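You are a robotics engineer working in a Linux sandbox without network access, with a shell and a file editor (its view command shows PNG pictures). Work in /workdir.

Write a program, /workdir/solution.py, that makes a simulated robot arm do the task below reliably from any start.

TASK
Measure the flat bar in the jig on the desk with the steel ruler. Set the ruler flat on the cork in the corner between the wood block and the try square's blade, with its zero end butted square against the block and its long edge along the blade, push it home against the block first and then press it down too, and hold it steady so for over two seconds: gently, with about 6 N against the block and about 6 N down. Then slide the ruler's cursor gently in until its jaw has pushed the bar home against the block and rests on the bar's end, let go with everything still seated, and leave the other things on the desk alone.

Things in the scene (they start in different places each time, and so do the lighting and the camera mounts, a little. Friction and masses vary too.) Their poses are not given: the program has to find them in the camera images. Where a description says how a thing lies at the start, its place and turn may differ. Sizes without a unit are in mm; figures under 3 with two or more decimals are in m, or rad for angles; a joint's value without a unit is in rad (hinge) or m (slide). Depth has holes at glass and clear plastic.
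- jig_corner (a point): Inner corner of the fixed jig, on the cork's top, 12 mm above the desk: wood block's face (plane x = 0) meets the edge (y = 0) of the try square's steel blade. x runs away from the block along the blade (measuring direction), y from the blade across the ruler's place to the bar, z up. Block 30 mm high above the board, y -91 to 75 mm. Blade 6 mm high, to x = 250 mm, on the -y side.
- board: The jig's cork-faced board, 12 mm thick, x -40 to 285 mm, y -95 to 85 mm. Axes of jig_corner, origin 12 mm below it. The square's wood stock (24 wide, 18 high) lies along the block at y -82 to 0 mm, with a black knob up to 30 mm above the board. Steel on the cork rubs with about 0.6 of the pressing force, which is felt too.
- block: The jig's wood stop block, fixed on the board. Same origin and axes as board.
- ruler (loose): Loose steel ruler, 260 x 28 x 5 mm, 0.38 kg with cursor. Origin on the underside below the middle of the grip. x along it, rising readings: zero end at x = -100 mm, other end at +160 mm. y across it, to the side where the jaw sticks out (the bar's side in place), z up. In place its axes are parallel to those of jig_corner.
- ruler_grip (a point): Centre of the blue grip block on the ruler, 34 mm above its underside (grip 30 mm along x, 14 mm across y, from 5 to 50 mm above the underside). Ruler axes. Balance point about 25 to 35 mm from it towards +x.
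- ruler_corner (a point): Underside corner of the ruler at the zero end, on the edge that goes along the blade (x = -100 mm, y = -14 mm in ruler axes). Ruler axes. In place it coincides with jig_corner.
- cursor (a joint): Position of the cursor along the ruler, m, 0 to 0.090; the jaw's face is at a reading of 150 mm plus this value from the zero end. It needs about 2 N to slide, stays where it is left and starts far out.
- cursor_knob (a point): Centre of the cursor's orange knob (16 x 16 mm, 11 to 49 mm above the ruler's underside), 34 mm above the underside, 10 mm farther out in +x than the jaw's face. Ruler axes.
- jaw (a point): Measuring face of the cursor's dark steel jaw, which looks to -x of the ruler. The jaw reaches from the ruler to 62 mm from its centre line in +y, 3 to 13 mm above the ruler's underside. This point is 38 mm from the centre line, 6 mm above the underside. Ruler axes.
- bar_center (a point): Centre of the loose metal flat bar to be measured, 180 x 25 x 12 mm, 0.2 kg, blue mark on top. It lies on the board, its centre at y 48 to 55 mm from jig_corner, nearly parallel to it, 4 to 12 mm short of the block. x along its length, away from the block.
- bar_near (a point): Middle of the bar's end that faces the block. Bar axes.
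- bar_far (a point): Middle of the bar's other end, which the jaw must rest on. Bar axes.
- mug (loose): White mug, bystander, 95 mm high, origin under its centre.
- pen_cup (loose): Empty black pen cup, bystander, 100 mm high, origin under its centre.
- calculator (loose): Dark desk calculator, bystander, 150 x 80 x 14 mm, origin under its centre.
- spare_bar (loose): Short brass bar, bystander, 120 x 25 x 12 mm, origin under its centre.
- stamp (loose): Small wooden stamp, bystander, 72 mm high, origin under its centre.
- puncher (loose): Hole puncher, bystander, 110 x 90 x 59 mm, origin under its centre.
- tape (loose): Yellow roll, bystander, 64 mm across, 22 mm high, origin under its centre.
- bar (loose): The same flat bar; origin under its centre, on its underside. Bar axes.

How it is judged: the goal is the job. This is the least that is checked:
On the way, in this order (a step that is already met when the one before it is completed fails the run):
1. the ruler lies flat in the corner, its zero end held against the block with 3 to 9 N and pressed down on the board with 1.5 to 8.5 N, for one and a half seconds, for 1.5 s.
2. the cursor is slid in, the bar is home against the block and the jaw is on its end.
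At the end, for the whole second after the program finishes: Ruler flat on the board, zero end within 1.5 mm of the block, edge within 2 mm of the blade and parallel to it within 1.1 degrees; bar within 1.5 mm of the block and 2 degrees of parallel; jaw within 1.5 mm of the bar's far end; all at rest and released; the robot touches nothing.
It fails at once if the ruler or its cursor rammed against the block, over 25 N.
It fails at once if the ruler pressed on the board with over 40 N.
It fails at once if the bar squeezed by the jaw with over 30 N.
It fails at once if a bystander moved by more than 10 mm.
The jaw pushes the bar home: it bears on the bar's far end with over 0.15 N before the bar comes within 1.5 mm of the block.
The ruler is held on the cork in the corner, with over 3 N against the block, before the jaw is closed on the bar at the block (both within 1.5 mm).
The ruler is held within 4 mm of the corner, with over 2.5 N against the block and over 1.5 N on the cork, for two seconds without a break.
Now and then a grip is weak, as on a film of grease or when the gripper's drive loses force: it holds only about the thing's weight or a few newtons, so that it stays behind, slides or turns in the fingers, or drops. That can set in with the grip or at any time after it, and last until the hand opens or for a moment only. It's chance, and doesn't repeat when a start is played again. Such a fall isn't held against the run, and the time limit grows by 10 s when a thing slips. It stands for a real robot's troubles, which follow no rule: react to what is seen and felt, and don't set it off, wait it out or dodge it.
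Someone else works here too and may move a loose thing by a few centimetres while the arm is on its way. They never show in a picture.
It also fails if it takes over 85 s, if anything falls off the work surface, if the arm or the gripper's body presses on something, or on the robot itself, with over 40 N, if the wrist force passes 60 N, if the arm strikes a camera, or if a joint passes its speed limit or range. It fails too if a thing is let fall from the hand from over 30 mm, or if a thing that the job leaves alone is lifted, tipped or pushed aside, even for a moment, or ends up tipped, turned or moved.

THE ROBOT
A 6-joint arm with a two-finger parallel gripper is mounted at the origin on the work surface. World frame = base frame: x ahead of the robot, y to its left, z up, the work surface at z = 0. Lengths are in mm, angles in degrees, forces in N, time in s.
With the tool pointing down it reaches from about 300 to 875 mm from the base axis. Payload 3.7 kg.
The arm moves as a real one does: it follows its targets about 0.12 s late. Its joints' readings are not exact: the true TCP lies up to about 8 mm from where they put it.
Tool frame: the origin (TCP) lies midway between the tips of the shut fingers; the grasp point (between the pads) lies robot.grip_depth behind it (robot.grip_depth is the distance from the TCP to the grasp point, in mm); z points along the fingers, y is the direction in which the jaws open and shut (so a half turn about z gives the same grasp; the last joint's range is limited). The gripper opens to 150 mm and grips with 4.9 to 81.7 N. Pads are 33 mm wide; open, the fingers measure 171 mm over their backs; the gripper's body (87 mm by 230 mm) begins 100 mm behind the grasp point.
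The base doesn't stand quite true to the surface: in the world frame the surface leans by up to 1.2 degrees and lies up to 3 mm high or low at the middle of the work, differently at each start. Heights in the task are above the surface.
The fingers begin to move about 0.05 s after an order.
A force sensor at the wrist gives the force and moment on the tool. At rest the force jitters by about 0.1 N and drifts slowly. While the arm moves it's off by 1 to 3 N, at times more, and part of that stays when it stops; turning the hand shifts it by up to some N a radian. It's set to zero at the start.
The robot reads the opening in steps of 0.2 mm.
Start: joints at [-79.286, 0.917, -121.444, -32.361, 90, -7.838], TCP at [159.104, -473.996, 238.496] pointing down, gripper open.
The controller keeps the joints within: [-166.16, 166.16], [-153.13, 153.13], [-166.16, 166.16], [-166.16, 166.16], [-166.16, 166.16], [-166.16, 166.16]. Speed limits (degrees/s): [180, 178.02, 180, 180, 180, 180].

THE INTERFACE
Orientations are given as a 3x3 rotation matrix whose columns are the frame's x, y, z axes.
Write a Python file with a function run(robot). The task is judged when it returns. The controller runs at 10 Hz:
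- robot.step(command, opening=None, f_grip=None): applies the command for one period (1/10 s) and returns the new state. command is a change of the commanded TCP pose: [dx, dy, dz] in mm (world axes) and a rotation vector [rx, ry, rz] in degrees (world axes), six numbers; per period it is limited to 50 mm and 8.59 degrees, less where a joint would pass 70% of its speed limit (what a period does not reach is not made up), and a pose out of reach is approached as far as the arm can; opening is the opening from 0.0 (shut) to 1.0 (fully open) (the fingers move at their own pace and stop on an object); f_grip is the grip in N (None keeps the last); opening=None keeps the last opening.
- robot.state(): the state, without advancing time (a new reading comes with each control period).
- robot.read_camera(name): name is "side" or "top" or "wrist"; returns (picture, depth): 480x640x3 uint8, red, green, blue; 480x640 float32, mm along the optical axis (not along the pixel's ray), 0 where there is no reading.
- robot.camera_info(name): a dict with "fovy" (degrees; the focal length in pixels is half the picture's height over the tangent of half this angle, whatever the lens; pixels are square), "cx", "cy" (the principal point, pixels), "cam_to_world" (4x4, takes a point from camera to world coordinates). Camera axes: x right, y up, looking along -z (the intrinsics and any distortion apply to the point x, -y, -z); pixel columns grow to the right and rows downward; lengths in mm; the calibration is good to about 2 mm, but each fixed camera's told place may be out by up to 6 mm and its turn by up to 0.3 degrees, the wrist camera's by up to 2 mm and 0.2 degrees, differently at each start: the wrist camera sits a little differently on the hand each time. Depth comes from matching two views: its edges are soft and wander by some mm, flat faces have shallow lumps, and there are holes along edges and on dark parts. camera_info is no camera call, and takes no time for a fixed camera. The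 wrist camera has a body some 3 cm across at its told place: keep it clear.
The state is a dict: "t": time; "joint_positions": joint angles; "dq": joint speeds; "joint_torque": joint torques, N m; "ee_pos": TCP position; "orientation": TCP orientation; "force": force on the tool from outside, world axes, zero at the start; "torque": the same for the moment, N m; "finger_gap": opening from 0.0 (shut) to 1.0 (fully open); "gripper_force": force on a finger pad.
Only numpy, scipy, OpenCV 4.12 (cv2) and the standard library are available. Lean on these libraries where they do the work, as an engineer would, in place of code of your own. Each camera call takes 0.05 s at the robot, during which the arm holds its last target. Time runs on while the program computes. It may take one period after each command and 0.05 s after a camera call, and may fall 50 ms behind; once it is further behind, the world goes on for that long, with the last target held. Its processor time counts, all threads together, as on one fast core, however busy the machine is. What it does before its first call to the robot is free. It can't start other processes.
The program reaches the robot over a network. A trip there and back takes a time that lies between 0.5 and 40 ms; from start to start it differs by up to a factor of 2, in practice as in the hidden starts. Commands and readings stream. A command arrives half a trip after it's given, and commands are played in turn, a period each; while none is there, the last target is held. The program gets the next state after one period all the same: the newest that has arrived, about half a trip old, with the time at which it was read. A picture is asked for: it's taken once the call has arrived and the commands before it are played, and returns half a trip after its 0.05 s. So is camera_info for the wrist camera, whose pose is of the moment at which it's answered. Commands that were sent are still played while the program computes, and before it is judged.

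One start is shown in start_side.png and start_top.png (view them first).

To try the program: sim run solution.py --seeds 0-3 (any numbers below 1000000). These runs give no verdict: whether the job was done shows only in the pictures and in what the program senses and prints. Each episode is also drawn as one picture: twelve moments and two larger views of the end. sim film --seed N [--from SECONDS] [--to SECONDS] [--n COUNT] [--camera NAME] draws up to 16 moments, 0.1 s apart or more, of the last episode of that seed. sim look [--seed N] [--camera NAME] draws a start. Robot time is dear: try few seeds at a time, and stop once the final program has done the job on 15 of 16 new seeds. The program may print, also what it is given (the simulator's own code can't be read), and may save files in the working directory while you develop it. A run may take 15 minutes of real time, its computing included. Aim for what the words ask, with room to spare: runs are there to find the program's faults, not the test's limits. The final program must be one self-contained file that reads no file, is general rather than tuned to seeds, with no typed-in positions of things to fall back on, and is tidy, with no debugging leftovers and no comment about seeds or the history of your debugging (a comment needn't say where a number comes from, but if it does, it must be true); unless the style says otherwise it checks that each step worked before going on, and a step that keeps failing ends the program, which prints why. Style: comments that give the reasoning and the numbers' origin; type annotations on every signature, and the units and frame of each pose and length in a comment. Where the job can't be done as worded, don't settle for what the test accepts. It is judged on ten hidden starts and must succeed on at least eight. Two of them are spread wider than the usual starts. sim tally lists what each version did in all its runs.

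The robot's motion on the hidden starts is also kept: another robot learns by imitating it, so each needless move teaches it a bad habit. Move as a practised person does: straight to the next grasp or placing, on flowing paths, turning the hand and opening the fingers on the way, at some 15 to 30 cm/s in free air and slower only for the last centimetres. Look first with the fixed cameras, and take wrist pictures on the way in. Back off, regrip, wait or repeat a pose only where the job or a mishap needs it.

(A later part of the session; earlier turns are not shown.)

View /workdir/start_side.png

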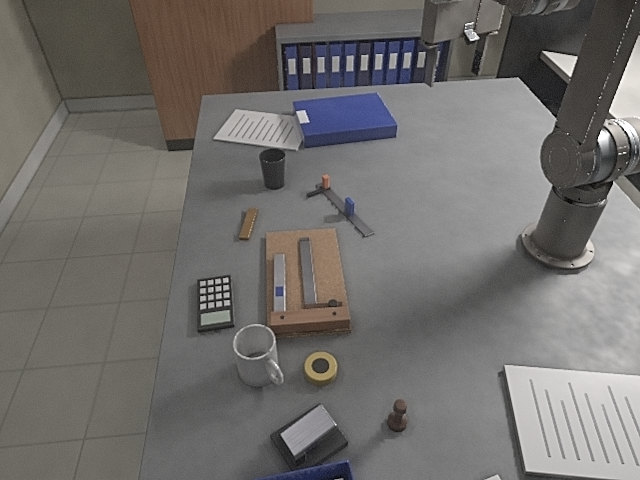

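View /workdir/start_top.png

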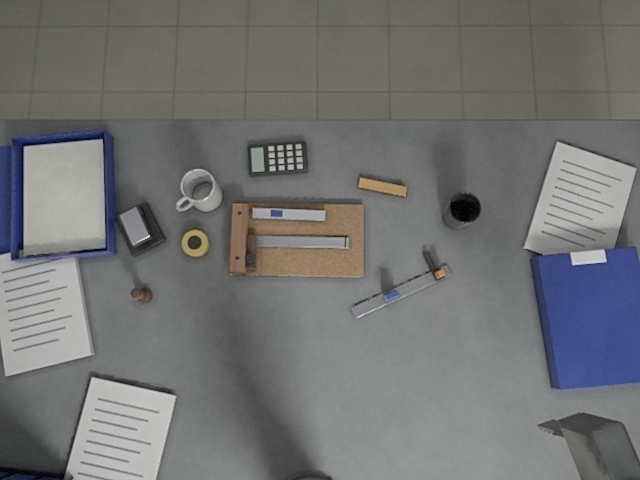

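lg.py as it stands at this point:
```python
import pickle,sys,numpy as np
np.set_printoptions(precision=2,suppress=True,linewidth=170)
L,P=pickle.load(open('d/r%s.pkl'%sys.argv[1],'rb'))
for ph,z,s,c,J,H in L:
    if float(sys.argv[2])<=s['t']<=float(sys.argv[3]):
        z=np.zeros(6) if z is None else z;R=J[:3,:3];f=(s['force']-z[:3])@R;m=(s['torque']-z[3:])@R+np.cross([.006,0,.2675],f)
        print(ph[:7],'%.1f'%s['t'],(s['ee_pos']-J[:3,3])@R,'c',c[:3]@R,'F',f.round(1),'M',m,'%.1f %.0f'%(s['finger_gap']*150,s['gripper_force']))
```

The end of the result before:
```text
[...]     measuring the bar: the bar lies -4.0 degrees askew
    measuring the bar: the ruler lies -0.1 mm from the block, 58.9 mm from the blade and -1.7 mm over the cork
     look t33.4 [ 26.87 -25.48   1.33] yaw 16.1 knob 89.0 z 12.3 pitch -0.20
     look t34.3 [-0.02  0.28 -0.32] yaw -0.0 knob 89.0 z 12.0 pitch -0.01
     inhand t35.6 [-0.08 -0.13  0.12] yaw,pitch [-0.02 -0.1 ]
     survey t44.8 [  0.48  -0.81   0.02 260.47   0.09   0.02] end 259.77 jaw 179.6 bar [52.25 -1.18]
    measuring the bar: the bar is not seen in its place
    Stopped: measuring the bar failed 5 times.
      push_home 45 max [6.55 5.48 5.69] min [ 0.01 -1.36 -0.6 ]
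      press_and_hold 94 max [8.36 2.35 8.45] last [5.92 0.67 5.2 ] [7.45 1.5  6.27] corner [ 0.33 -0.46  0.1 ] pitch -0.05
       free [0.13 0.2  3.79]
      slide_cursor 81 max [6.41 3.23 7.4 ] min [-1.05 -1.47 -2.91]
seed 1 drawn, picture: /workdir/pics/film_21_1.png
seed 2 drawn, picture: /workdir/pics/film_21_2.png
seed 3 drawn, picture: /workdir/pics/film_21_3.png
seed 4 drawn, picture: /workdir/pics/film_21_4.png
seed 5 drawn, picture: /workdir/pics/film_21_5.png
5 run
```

```bash
cd /workdir; python3 lg.py 367101 16.2 21.6; python3 lg.py 387523 8.5 16; cat > v4.py <<'E'
import pickle,sys,cv2,numpy as np
im=[]
for k in sys.argv[2:]:
    L,P=pickle.load(open('d/r%s.pkl'%k,'rb'))
    for ph,t,a,_ in P[int(sys.argv[1]):]:
        im.append(cv2.putText(np.ascontiguousarray(a[0][:380,110:530,::-1]),'%s %s %.1f'%(k,ph[:6],t),(5,20),0,.6,(0,255,255),2))
im+=[im[0]*0]*(-len(im)%4)
cv2.imwrite('a.png',np.vstack([np.hstack(im[i:i+4]) for i in range(0,len(im),4)]))
E
python3 v4.py 4 378933 373535
```

View /workdir/a.png

```text
seat_ru 16.2 [105.93  10.8   21.49] c [0. 0. 0.] F [0.2 0.5 3.8] M [-0.13 -0.12  0.  ] 43.7 0
slide_c 16.4 [106.46  10.76  21.49] c [2.58 0.02 0.01] F [0.5 0.  0.1] M [-0.02  0.15  0.  ] 42.8 0
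slide_c 16.5 [108.55  10.38  21.06] c [7.7  0.06 0.04] F [-0.  -0.  -0.6] M [-0.04  0.03 -0.  ] 35.3 0
slide_c 16.6 [114.83  10.28  20.7 ] c [12.83  0.09  0.07] F [-0.9 -0.   0.3] M [-0.02 -0.16 -0.  ] 34.2 0
slide_c 16.7 [126.2   10.27  20.41] c [17.98  0.13  0.09] F [ 0.7 -0.2  0.4] M [0.02 0.25 0.01] 34.0 0
slide_c 16.8 [142.65  10.55  20.6 ] c [23.05  0.17  0.12] F [-1.4  0.6 -0.5] M [-0.17 -0.32  0.01] 34.0 0
slide_c 16.9 [163.7   10.76  20.74] c [22.09  0.16  0.11] F [-1.1 -0.9 -1.5] M [ 0.2  -0.26  0.  ] 34.0 0
slide_c 17.0 [185.81  10.79  20.8 ] c [16.96  0.12  0.09] F [1.4 0.6 0.4] M [-0.2   0.34  0.01] 34.0 0
slide_c 17.1 [204.66  10.83  20.88] c [11.82  0.09  0.06] F [-0.5  0.1  1. ] M [-0.05 -0.21 -0.  ] 34.0 0
slide_c 17.2 [218.51  10.9   20.99] c [7.74 0.06 0.04] F [ 0.1  1.  -0.4] M [-0.3  -0.03  0.01] 34.0 0
slide_c 17.3 [227.61  11.2   21.29] c [6.89 0.05 0.04] F [ 0.8  0.9 -1. ] M [-0.26  0.18  0.02] 34.0 0
slide_c 17.4 [234.31  11.5   21.6 ] c [2.58 0.02 0.01] F [ 1.1  0.4 -0.5] M [-0.12  0.27 -0.01] 34.0 0
slide_c 17.5 [238.17  11.62  21.78] c [0. 0. 0.] F [ 0.5  0.3 -0.9] M [-0.09  0.09  0.01] 32.7 0
slide_c 17.6 [239.13  11.68  21.86] c [0. 0. 0.] F [-0.2  0.2  0.4] M [-0.05 -0.05  0.  ] 19.0 0
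slide_c 17.7 [239.14  11.76  21.93] c [0. 0. 0.] F [ 0.1  1.4 -1.3] M [-0.    0.02  0.01] 15.8 15
slide_c 17.8 [239.14  11.76  21.93] c [0. 0. 0.] F [-0.3  1.4 -1.4] M [-0.02 -0.08 -0.01] 15.8 15
slide_c 17.9 [239.14  11.76  21.93] c [-1.5  -0.   -0.03] F [ 0.1  1.6 -1.3] M [-0.05  0.02 -0.02] 15.8 15
slide_c 18.0 [238.96  11.75  21.94] c [-3.   -0.   -0.02] F [ 2.1  2.3 -1.3] M [-0.07  0.06  0.05] 15.8 15
slide_c 18.1 [236.68  11.72  21.98] c [-4.5  -0.   -0.02] F [ 2.1  2.6 -1.4] M [0.14 0.06 0.06] 15.8 15
slide_c 18.2 [232.49  11.76  22.08] c [-5.   -0.   -0.02] F [ 3.1  2.8 -1.8] M [-0.3   0.33  0.07] 15.8 15
slide_c 18.3 [227.41  11.78  22.06] c [-5.    0.   -0.03] F [ 1.1  2.3 -0.9] M [-0.13 -0.21  0.05] 15.8 15
slide_c 18.4 [222.22  11.8   22.03] c [-5.    0.   -0.02] F [ 2.6  1.4 -0.8] M [0.09 0.19 0.02] 15.8 15
slide_c 18.5 [217.17  11.82  22.02] c [-4.17 -0.   -0.01] F [ 1.9  2.4 -0.7] M [-0.14  0.01  0.03] 15.8 15
slide_c 18.6 [212.71  11.83  22.02] c [-3.46  0.   -0.01] F [ 1.5  2.4 -1.6] M [-0.11 -0.09  0.02] 15.8 15
slide_c 18.7 [209.03  11.85  22.02] c [-2.87  0.   -0.03] F [ 1.6  1.5 -2.3] M [ 0.15 -0.05  0.01] 15.8 15
slide_c 18.8 [205.98  11.85  22.04] c [-2.38  0.   -0.04] F [ 1.6  1.9 -2. ] M [ 0.01 -0.04  0.01] 15.8 15
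slide_c 18.9 [203.46  11.86  22.06] c [-1.98  0.   -0.04] F [ 1.8  2.2 -2. ] M [-0.11 -0.01  0.03] 15.8 15
slide_c 19.0 [201.36  11.87  22.05] c [-1.64 -0.   -0.04] F [ 1.8  1.7 -1.3] M [-0.08 -0.    0.02] 15.8 15
slide_c 19.1 [199.78  11.88  21.93] c [-1.36  0.   -0.02] F [ 2.9  1.5 -1.3] M [0.01 0.16 0.01] 15.8 15
slide_c 19.2 [198.3   11.9   21.83] c [-1.13  0.   -0.02] F [2.8 1.  0.2] M [0.02 0.13 0.  ] 15.8 15
slide_c 19.3 [197.04  11.92  21.82] c [-0.94  0.   -0.  ] F [3.  0.9 1.5] M [-0.09  0.19  0.03] 15.8 15
slide_c 19.4 [195.99  11.93  21.81] c [-0.78  0.   -0.  ] F [3.  0.8 2.3] M [-0.11  0.18  0.01] 15.8 15
slide_c 19.5 [195.12  11.93  21.8 ] c [-0.65 -0.   -0.  ] F [3.  0.5 3.3] M [-0.08  0.16  0.01] 15.8 15
slide_c 19.6 [194.4   11.94  21.79] c [-0.54 -0.    0.  ] F [2.7 0.6 4.1] M [-0.13  0.09  0.02] 15.8 15
slide_c 19.7 [193.81  11.94  21.78] c [-0.45  0.    0.  ] F [2.7 0.5 4.7] M [-0.13  0.09  0.01] 15.8 15
slide_c 19.8 [193.33  11.95  21.78] c [-0.37  0.    0.01] F [3.  0.6 5.4] M [-0.19  0.19  0.01] 15.8 15
slide_c 19.9 [192.92  11.94  21.77] c [-0.31 -0.    0.03] F [2.9 0.4 5.6] M [-0.1   0.14  0.01] 15.8 15
slide_c 20.0 [192.58  11.95  21.77] c [-0.25 -0.    0.03] F [2.4 0.3 6.1] M [-0.07  0.02  0.02] 15.8 15
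slide_c 20.1 [192.3   11.95  21.77] c [-0.25  0.    0.04] F [2.5 0.1 6.5] M [-0.06  0.03  0.03] 15.8 15
slide_c 20.2 [192.05  11.95  21.76] c [-0.25  0.    0.05] F [2.7 0.1 6.8] M [-0.07  0.09  0.  ] 15.8 15
slide_c 20.3 [191.78  11.96  21.76] c [-0.25  0.    0.05] F [ 2.6 -0.2  7.2] M [-0.03  0.07  0.02] 15.8 15
slide_c 20.4 [191.54  11.96  21.75] c [-0.25 -0.01  0.06] F [ 2.9 -0.3  7.8] M [-0.04  0.14  0.01] 15.8 15
slide_c 20.5 [191.28  11.96  21.75] c [-0.25 -0.01  0.07] F [ 2.7 -0.2  8.8] M [-0.07  0.1   0.02] 15.8 15
slide_c 20.6 [191.06  11.97  21.74] c [-0.25 -0.01  0.09] F [ 3.6 -0.4  9.7] M [-0.12  0.04  0.01] 15.8 15
slide_c 20.7 [191.03  11.97  21.73] c [-0.25 -0.01  0.1 ] F [ 4.5 -1.  11.2] M [-0.07  0.13  0.  ] 15.8 15
slide_c 20.8 [190.99  11.96  21.75] c [-0.25 -0.03  0.13] F [ 5.3 -0.3  9.9] M [-0.06  0.18  0.  ] 15.8 15
slide_c 20.9 [190.95  11.94  21.77] c [-0.25 -0.01  0.11] F [5.8 0.9 8. ] M [-0.07  0.18 -0.01] 15.8 15
slide_c 21.0 [190.91  11.92  21.78] c [-0.25  0.    0.07] F [6.3 1.6 6.2] M [-0.04  0.17  0.  ] 15.8 15
slide_c 21.1 [190.88  11.91  21.8 ] c [-0.25  0.    0.04] F [7.4 2.1 4.9] M [-0.04  0.34  0.01] 15.8 15
measure 21.2 [190.14  11.6   21.61] c [0. 0. 0.] F [-0.4 -0.1 -0.7] M [-0.09 -0.09  0.  ] 17.1 0
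measure 21.3 [188.73  11.06  21.29] c [0. 0. 0.] F [0.5 0.1 0.1] M [-0.04  0.14 -0.  ] 30.8 0
measure 21.4 [188.64  11.14  21.49] c [0. 0. 0.] F [0.3 0.2 0. ] M [-0.08  0.09  0.01] 42.2 0
measure 21.5 [188.83  11.32  21.96] c [-1.16  0.09  2.74] F [0.2 0.7 0.1] M [-0.18  0.04  0.01] 43.9 0
measure 21.6 [188.29  10.45  23.51] c [-3.49  0.27  8.21] F [ 0.8 -0.3 -0.4] M [ 0.05  0.17 -0.  ] 43.9 0
touch_d 8.6 [111.12  13.21  22.67] c [-0.  -0.  -0.2] F [ 0.   0.1 -0.2] M [-0.02  0.02 -0.02] 13.7 70
touch_d 8.7 [111.11  13.21  22.47] c [-0.  -0.  -0.2] F [ 0.2 -0.1 -0.3] M [ 0.01  0.05 -0.  ] 13.7 70
touch_d 8.8 [111.12  13.22  22.28] c [-0.  -0.  -0.2] F [-0.2  0.1  0.2] M [-0.03 -0.05 -0.02] 13.7 70
touch_d 8.9 [111.16  13.31  22.17] c [-0.  -0.  -0.2] F [ 0.3 -0.7  1.9] M [ 0.03  0.02 -0.02] 13.7 70
push_ho 9.0 [111.21  13.45  22.18] c [-0.  -0.   0.4] F [-0.5 -1.   3.2] M [-0.01 -0.13 -0.01] 13.7 70
push_ho 9.1 [111.21  13.44  22.18] c [-0.35 -0.25  0.03] F [-0.4 -1.2  3.2] M [ 0.05 -0.1  -0.02] 13.7 70
push_ho 9.2 [111.18  13.43  22.17] c [-0.35 -0.25  0.03] F [1.3 0.4 4.1] M [-0.03 -0.04  0.  ] 13.7 70
push_ho 9.3 [111.03  13.36  22.17] c [-0.35 -0.25  0.05] F [1.2 0.7 5.5] M [-0.01 -0.12  0.03] 13.7 70
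push_ho 9.4 [110.55  13.02  22.17] c [-0.35 -0.25  0.07] F [1.2 0.9 4.8] M [ 0.03 -0.05  0.02] 13.7 70
push_ho 9.5 [109.99  12.51  22.17] c [-0.35 -0.25  0.06] F [0.9 1.  4.3] M [ 0.01 -0.11  0.03] 13.7 70
push_ho 9.6 [109.5   12.06  22.17] c [-0.35 -0.25  0.05] F [0.9 0.9 4.2] M [ 0.   -0.08  0.03] 13.7 70
push_ho 9.7 [109.07  11.68  22.18] c [-0.35 -0.25  0.05] F [0.9 1.2 3.6] M [-0.08 -0.07  0.02] 13.7 70
push_ho 9.8 [108.67  11.35  22.18] c [-0.35 -0.25  0.04] F [1.1 0.7 3.4] M [ 0.04 -0.02  0.02] 13.7 70
push_ho 9.9 [108.28  11.05  22.19] c [-0.35 -0.25  0.03] F [0.9 1.  2.3] M [ 0.01 -0.01 -0.01] 13.7 70
push_ho 10.0 [107.93  10.99  22.28] c [-0.35 -0.25  0.01] F [ 0.7  2.9 -0.5] M [ 0.11 -0.01 -0.03] 13.7 70
push_ho 10.1 [107.63  10.96  22.46] c [-0.35  0.04 -0.04] F [ 0.7  4.3 -0.5] M [-0.03  0.01 -0.03] 13.7 70
push_ho 10.2 [107.44  10.96  22.62] c [-0.35  0.08 -0.04] F [ 2.   4.1 -0.6] M [ 0.   -0.03 -0.02] 13.7 70
push_ho 10.3 [107.43  10.96  22.66] c [-0.14  0.08 -0.04] F [ 3.3  4.2 -0.4] M [-0.05  0.13  0.01] 13.7 70
push_ho 10.4 [107.42  10.98  22.69] c [-0.09  0.08 -0.03] F [3.9 3.4 0. ] M [0.04 0.12 0.02] 13.7 70
push_ho 10.5 [107.41  10.97  22.69] c [-0.07  0.06 -0.03] F [4.3 3.2 0.3] M [0.07 0.15 0.03] 13.7 70
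push_ho 10.6 [107.41  10.97  22.7 ] c [-0.06  0.05 -0.02] F [4.5 3.2 0.5] M [0.05 0.14 0.02] 13.7 70
push_ho 10.7 [107.41  10.98  22.69] c [-0.06  0.05 -0.02] F [4.8 3.3 0.6] M [0.01 0.18 0.05] 13.7 70
push_ho 10.8 [107.4   10.98  22.7 ] c [-0.04  0.05 -0.02] F [4.9 3.3 0.9] M [0.01 0.18 0.04] 13.7 70
push_ho 10.9 [107.41  10.98  22.7 ] c [-0.04  0.05 -0.01] F [4.8 3.2 0.7] M [0.03 0.12 0.04] 13.7 70
push_ho 11.0 [107.41  10.98  22.7 ] c [-0.05  0.04 -0.02] F [5.2 3.5 0.6] M [-0.05  0.21  0.04] 13.7 70
press_a 11.1 [107.4   10.98  22.7 ] c [ 0.   0.  -0.4] F [5.4 3.1 0.8] M [0.04 0.25 0.05] 13.7 70
press_a 11.2 [107.39  10.98  22.7 ] c [-0.02  0.05 -0.1 ] F [4.8 2.7 0.8] M [0.01 0.12 0.04] 13.7 70
press_a 11.3 [107.4   10.99  22.71] c [-0.04  0.04 -0.1 ] F [4.8 2.3 0.7] M [-0.07  0.22  0.03] 13.7 70
press_a 11.4 [107.38  11.01  22.7 ] c [-0.04  0.03 -0.1 ] F [5.2 1.5 1.2] M [-0.07  0.17  0.03] 13.7 70
press_a 11.5 [107.37  11.01  22.48] c [-0.03 -0.   -0.1 ] F [5.9 1.5 1.3] M [-0.    0.18  0.02] 13.7 70
press_a 11.6 [107.38  11.01  22.35] c [ 0.   -0.   -0.09] F [6.1 1.3 1.6] M [0.05 0.2  0.03] 13.7 70
press_a 11.7 [107.39  11.02  22.29] c [ 0.01 -0.01 -0.09] F [6.3 0.9 2.1] M [0.02 0.23 0.01] 13.7 70
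press_a 11.8 [107.4   11.03  22.23] c [ 0.02 -0.02 -0.08] F [6.8 0.5 2.6] M [-0.    0.31  0.03] 13.7 70
press_a 11.9 [107.41  11.03  22.19] c [ 0.03 -0.03 -0.07] F [7.1 0.2 3.3] M [-0.06  0.36  0.02] 13.7 70
press_a 12.0 [107.42  11.04  22.18] c [ 0.04 -0.04 -0.06] F [ 7.1 -0.4  4.4] M [-0.05  0.44  0.05] 13.7 70
press_a 12.1 [107.42  11.06  22.18] c [ 0.05 -0.06 -0.04] F [ 7.  -0.5  4.3] M [-0.04  0.37  0.05] 13.7 70
press_a 12.2 [107.41  11.08  22.18] c [ 0.04 -0.06 -0.04] F [ 7.2 -0.5  4.3] M [0.01 0.34 0.03] 13.7 70
press_a 12.3 [107.41  11.1   22.19] c [ 0.05 -0.06 -0.04] F [ 7.7 -0.2  4.3] M [-0.05  0.34  0.02] 13.7 70
press_a 12.4 [107.41  11.11  22.18] c [ 0.07 -0.05 -0.04] F [ 7.8 -0.2  4.1] M [-0.07  0.39  0.01] 13.7 70
press_a 12.5 [107.41  11.12  22.18] c [ 0.07 -0.05 -0.04] F [ 7.1 -0.7  4.8] M [-0.02  0.28  0.01] 13.7 70
press_a 12.6 [107.41  11.13  22.17] c [ 0.04 -0.07 -0.03] F [ 6.3 -0.8  4.9] M [-0.07  0.13  0.01] 13.7 70
press_a 12.7 [107.41  11.14  22.17] c [ 0.01 -0.07 -0.03] F [ 6.1 -1.2  5.4] M [-0.01  0.12 -0.01] 13.7 70
press_a 12.8 [107.4   11.14  22.17] c [ 0.01 -0.08 -0.02] F [ 6.  -1.2  5.1] M [-0.02  0.12  0.  ] 13.7 70
press_a 12.9 [107.4   11.15  22.18] c [ 0.   -0.08 -0.03] F [ 6.1 -1.4  5.2] M [-0.03  0.18 -0.02] 13.7 70
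press_a 13.0 [107.41  11.15  22.18] c [ 0.01 -0.09 -0.02] F [ 6.  -0.7  4.9] M [-0.08  0.13 -0.02] 13.7 70
press_a 13.1 [107.4   11.14  22.18] c [ 0.   -0.07 -0.03] F [ 5.9 -0.1  4.1] M [-0.12  0.08 -0.02] 13.7 70
press_a 13.2 [107.4   11.13  22.18] c [-0.   -0.05 -0.04] F [6.1 0.  3.8] M [-0.03  0.1  -0.02] 13.7 70
press_a 13.3 [107.4   11.12  22.18] c [ 0.   -0.04 -0.05] F [6.  0.2 3.8] M [-0.03  0.06 -0.02] 13.7 70
press_a 13.4 [107.4   11.12  22.19] c [ 0.   -0.04 -0.05] F [6.  0.6 3.4] M [-0.07  0.06 -0.01] 13.7 70
press_a 13.5 [107.4   11.11  22.18] c [ 0.   -0.03 -0.06] F [6.  0.5 4. ] M [-0.07  0.08 -0.01] 13.7 70
press_a 13.6 [107.4   11.12  22.17] c [ 0.   -0.03 -0.05] F [6.  0.  5.4] M [-0.13  0.12 -0.02] 13.7 70
press_a 13.7 [107.4   11.13  22.17] c [ 0.   -0.04 -0.02] F [ 5.7 -0.3  5.5] M [-0.1   0.07 -0.01] 13.7 70
press_a 13.8 [107.4   11.13  22.17] c [-0.01 -0.05 -0.02] F [5.6 0.1 5.2] M [-0.13  0.02 -0.02] 13.7 70
press_a 13.9 [107.4   11.12  22.18] c [-0.01 -0.04 -0.02] F [5.8 0.3 4.9] M [-0.11  0.08 -0.02] 13.7 70
press_a 14.0 [107.4   11.11  22.18] c [-0.01 -0.04 -0.03] F [5.9 0.7 4.9] M [-0.16  0.09 -0.03] 13.7 70
press_a 14.1 [107.4   11.11  22.18] c [-0.   -0.02 -0.03] F [5.9 0.4 4.9] M [-0.03  0.08 -0.02] 13.7 70
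press_a 14.2 [107.4   11.1   22.18] c [-0.   -0.03 -0.03] F [5.8 0.6 4.8] M [-0.04  0.05 -0.03] 13.7 70
press_a 14.3 [107.4   11.1   22.18] c [-0.01 -0.03 -0.03] F [5.5 1.2 4.7] M [-0.15 -0.05 -0.02] 13.7 70
press_a 14.4 [107.4   11.1   22.19] c [-0.02 -0.01 -0.03] F [5.9 1.1 4.2] M [-0.11  0.05 -0.03] 13.7 70
press_a 14.5 [107.4   11.11  22.18] c [-0.   -0.01 -0.04] F [5.6 0.1 6.5] M [-0.11  0.05 -0.02] 13.7 70
press_a 14.6 [107.4   11.11  22.18] c [-0.01 -0.04 -0.  ] F [5.5 0.  6.3] M [-0.09  0.04 -0.01] 13.7 70
press_a 14.7 [107.4   11.1   22.17] c [-0.02 -0.04 -0.  ] F [5.8 0.1 5.8] M [-0.08  0.1  -0.02] 13.7 70
press_a 14.8 [107.4   11.1   22.18] c [-0.   -0.04 -0.01] F [5.9 0.5 5.8] M [-0.09  0.1  -0.04] 13.7 70
press_a 14.9 [107.39  11.09  22.18] c [-0.   -0.03 -0.01] F [6.  0.8 5.3] M [-0.11  0.06 -0.01] 13.7 70
press_a 15.0 [107.4   11.09  22.18] c [ 0.   -0.02 -0.02] F [5.8 0.9 5.5] M [-0.11 -0.02 -0.02] 13.7 70
press_a 15.1 [107.4   11.09  22.18] c [-0.01 -0.02 -0.02] F [5.9 0.8 5.8] M [-0.07  0.05 -0.03] 13.7 70
press_a 15.2 [107.4   11.09  22.18] c [-0.   -0.02 -0.01] F [5.9 0.8 5.4] M [-0.05  0.04 -0.02] 13.7 70
press_a 15.3 [107.39  11.08  22.18] c [-0.   -0.02 -0.02] F [6.  1.2 5.4] M [-0.1   0.07 -0.02] 13.7 70
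press_a 15.4 [107.39  11.08  22.18] c [-0.   -0.01 -0.02] F [5.9 1.  5.3] M [-0.06  0.03 -0.02] 13.7 70
press_a 15.5 [107.4   11.08  22.18] c [-0.   -0.01 -0.02] F [5.9 1.3 5.1] M [-0.11  0.05 -0.01] 13.7 70
press_a 15.6 [107.4   11.08  22.19] c [-0.   -0.01 -0.03] F [5.9 1.3 5.1] M [-0.09  0.05 -0.01] 13.7 70
press_a 15.7 [107.39  11.08  22.19] c [-0.   -0.01 -0.03] F [6.  1.5 4.9] M [-0.15  0.05 -0.01] 13.7 70
press_a 15.8 [107.4   11.09  22.18] c [ 0.    0.   -0.03] F [5.7 0.6 6.6] M [-0.12  0.03 -0.02] 13.7 70
press_a 15.9 [107.4   11.1   22.18] c [-0.01 -0.03  0.  ] F [5.4 0.1 6.6] M [-0.08 -0.   -0.02] 13.7 70
press_a 16.0 [107.4   11.09  22.17] c [-0.02 -0.04  0.  ] F [5.8 0.4 6.8] M [-0.12  0.06 -0.04] 13.7 70
```

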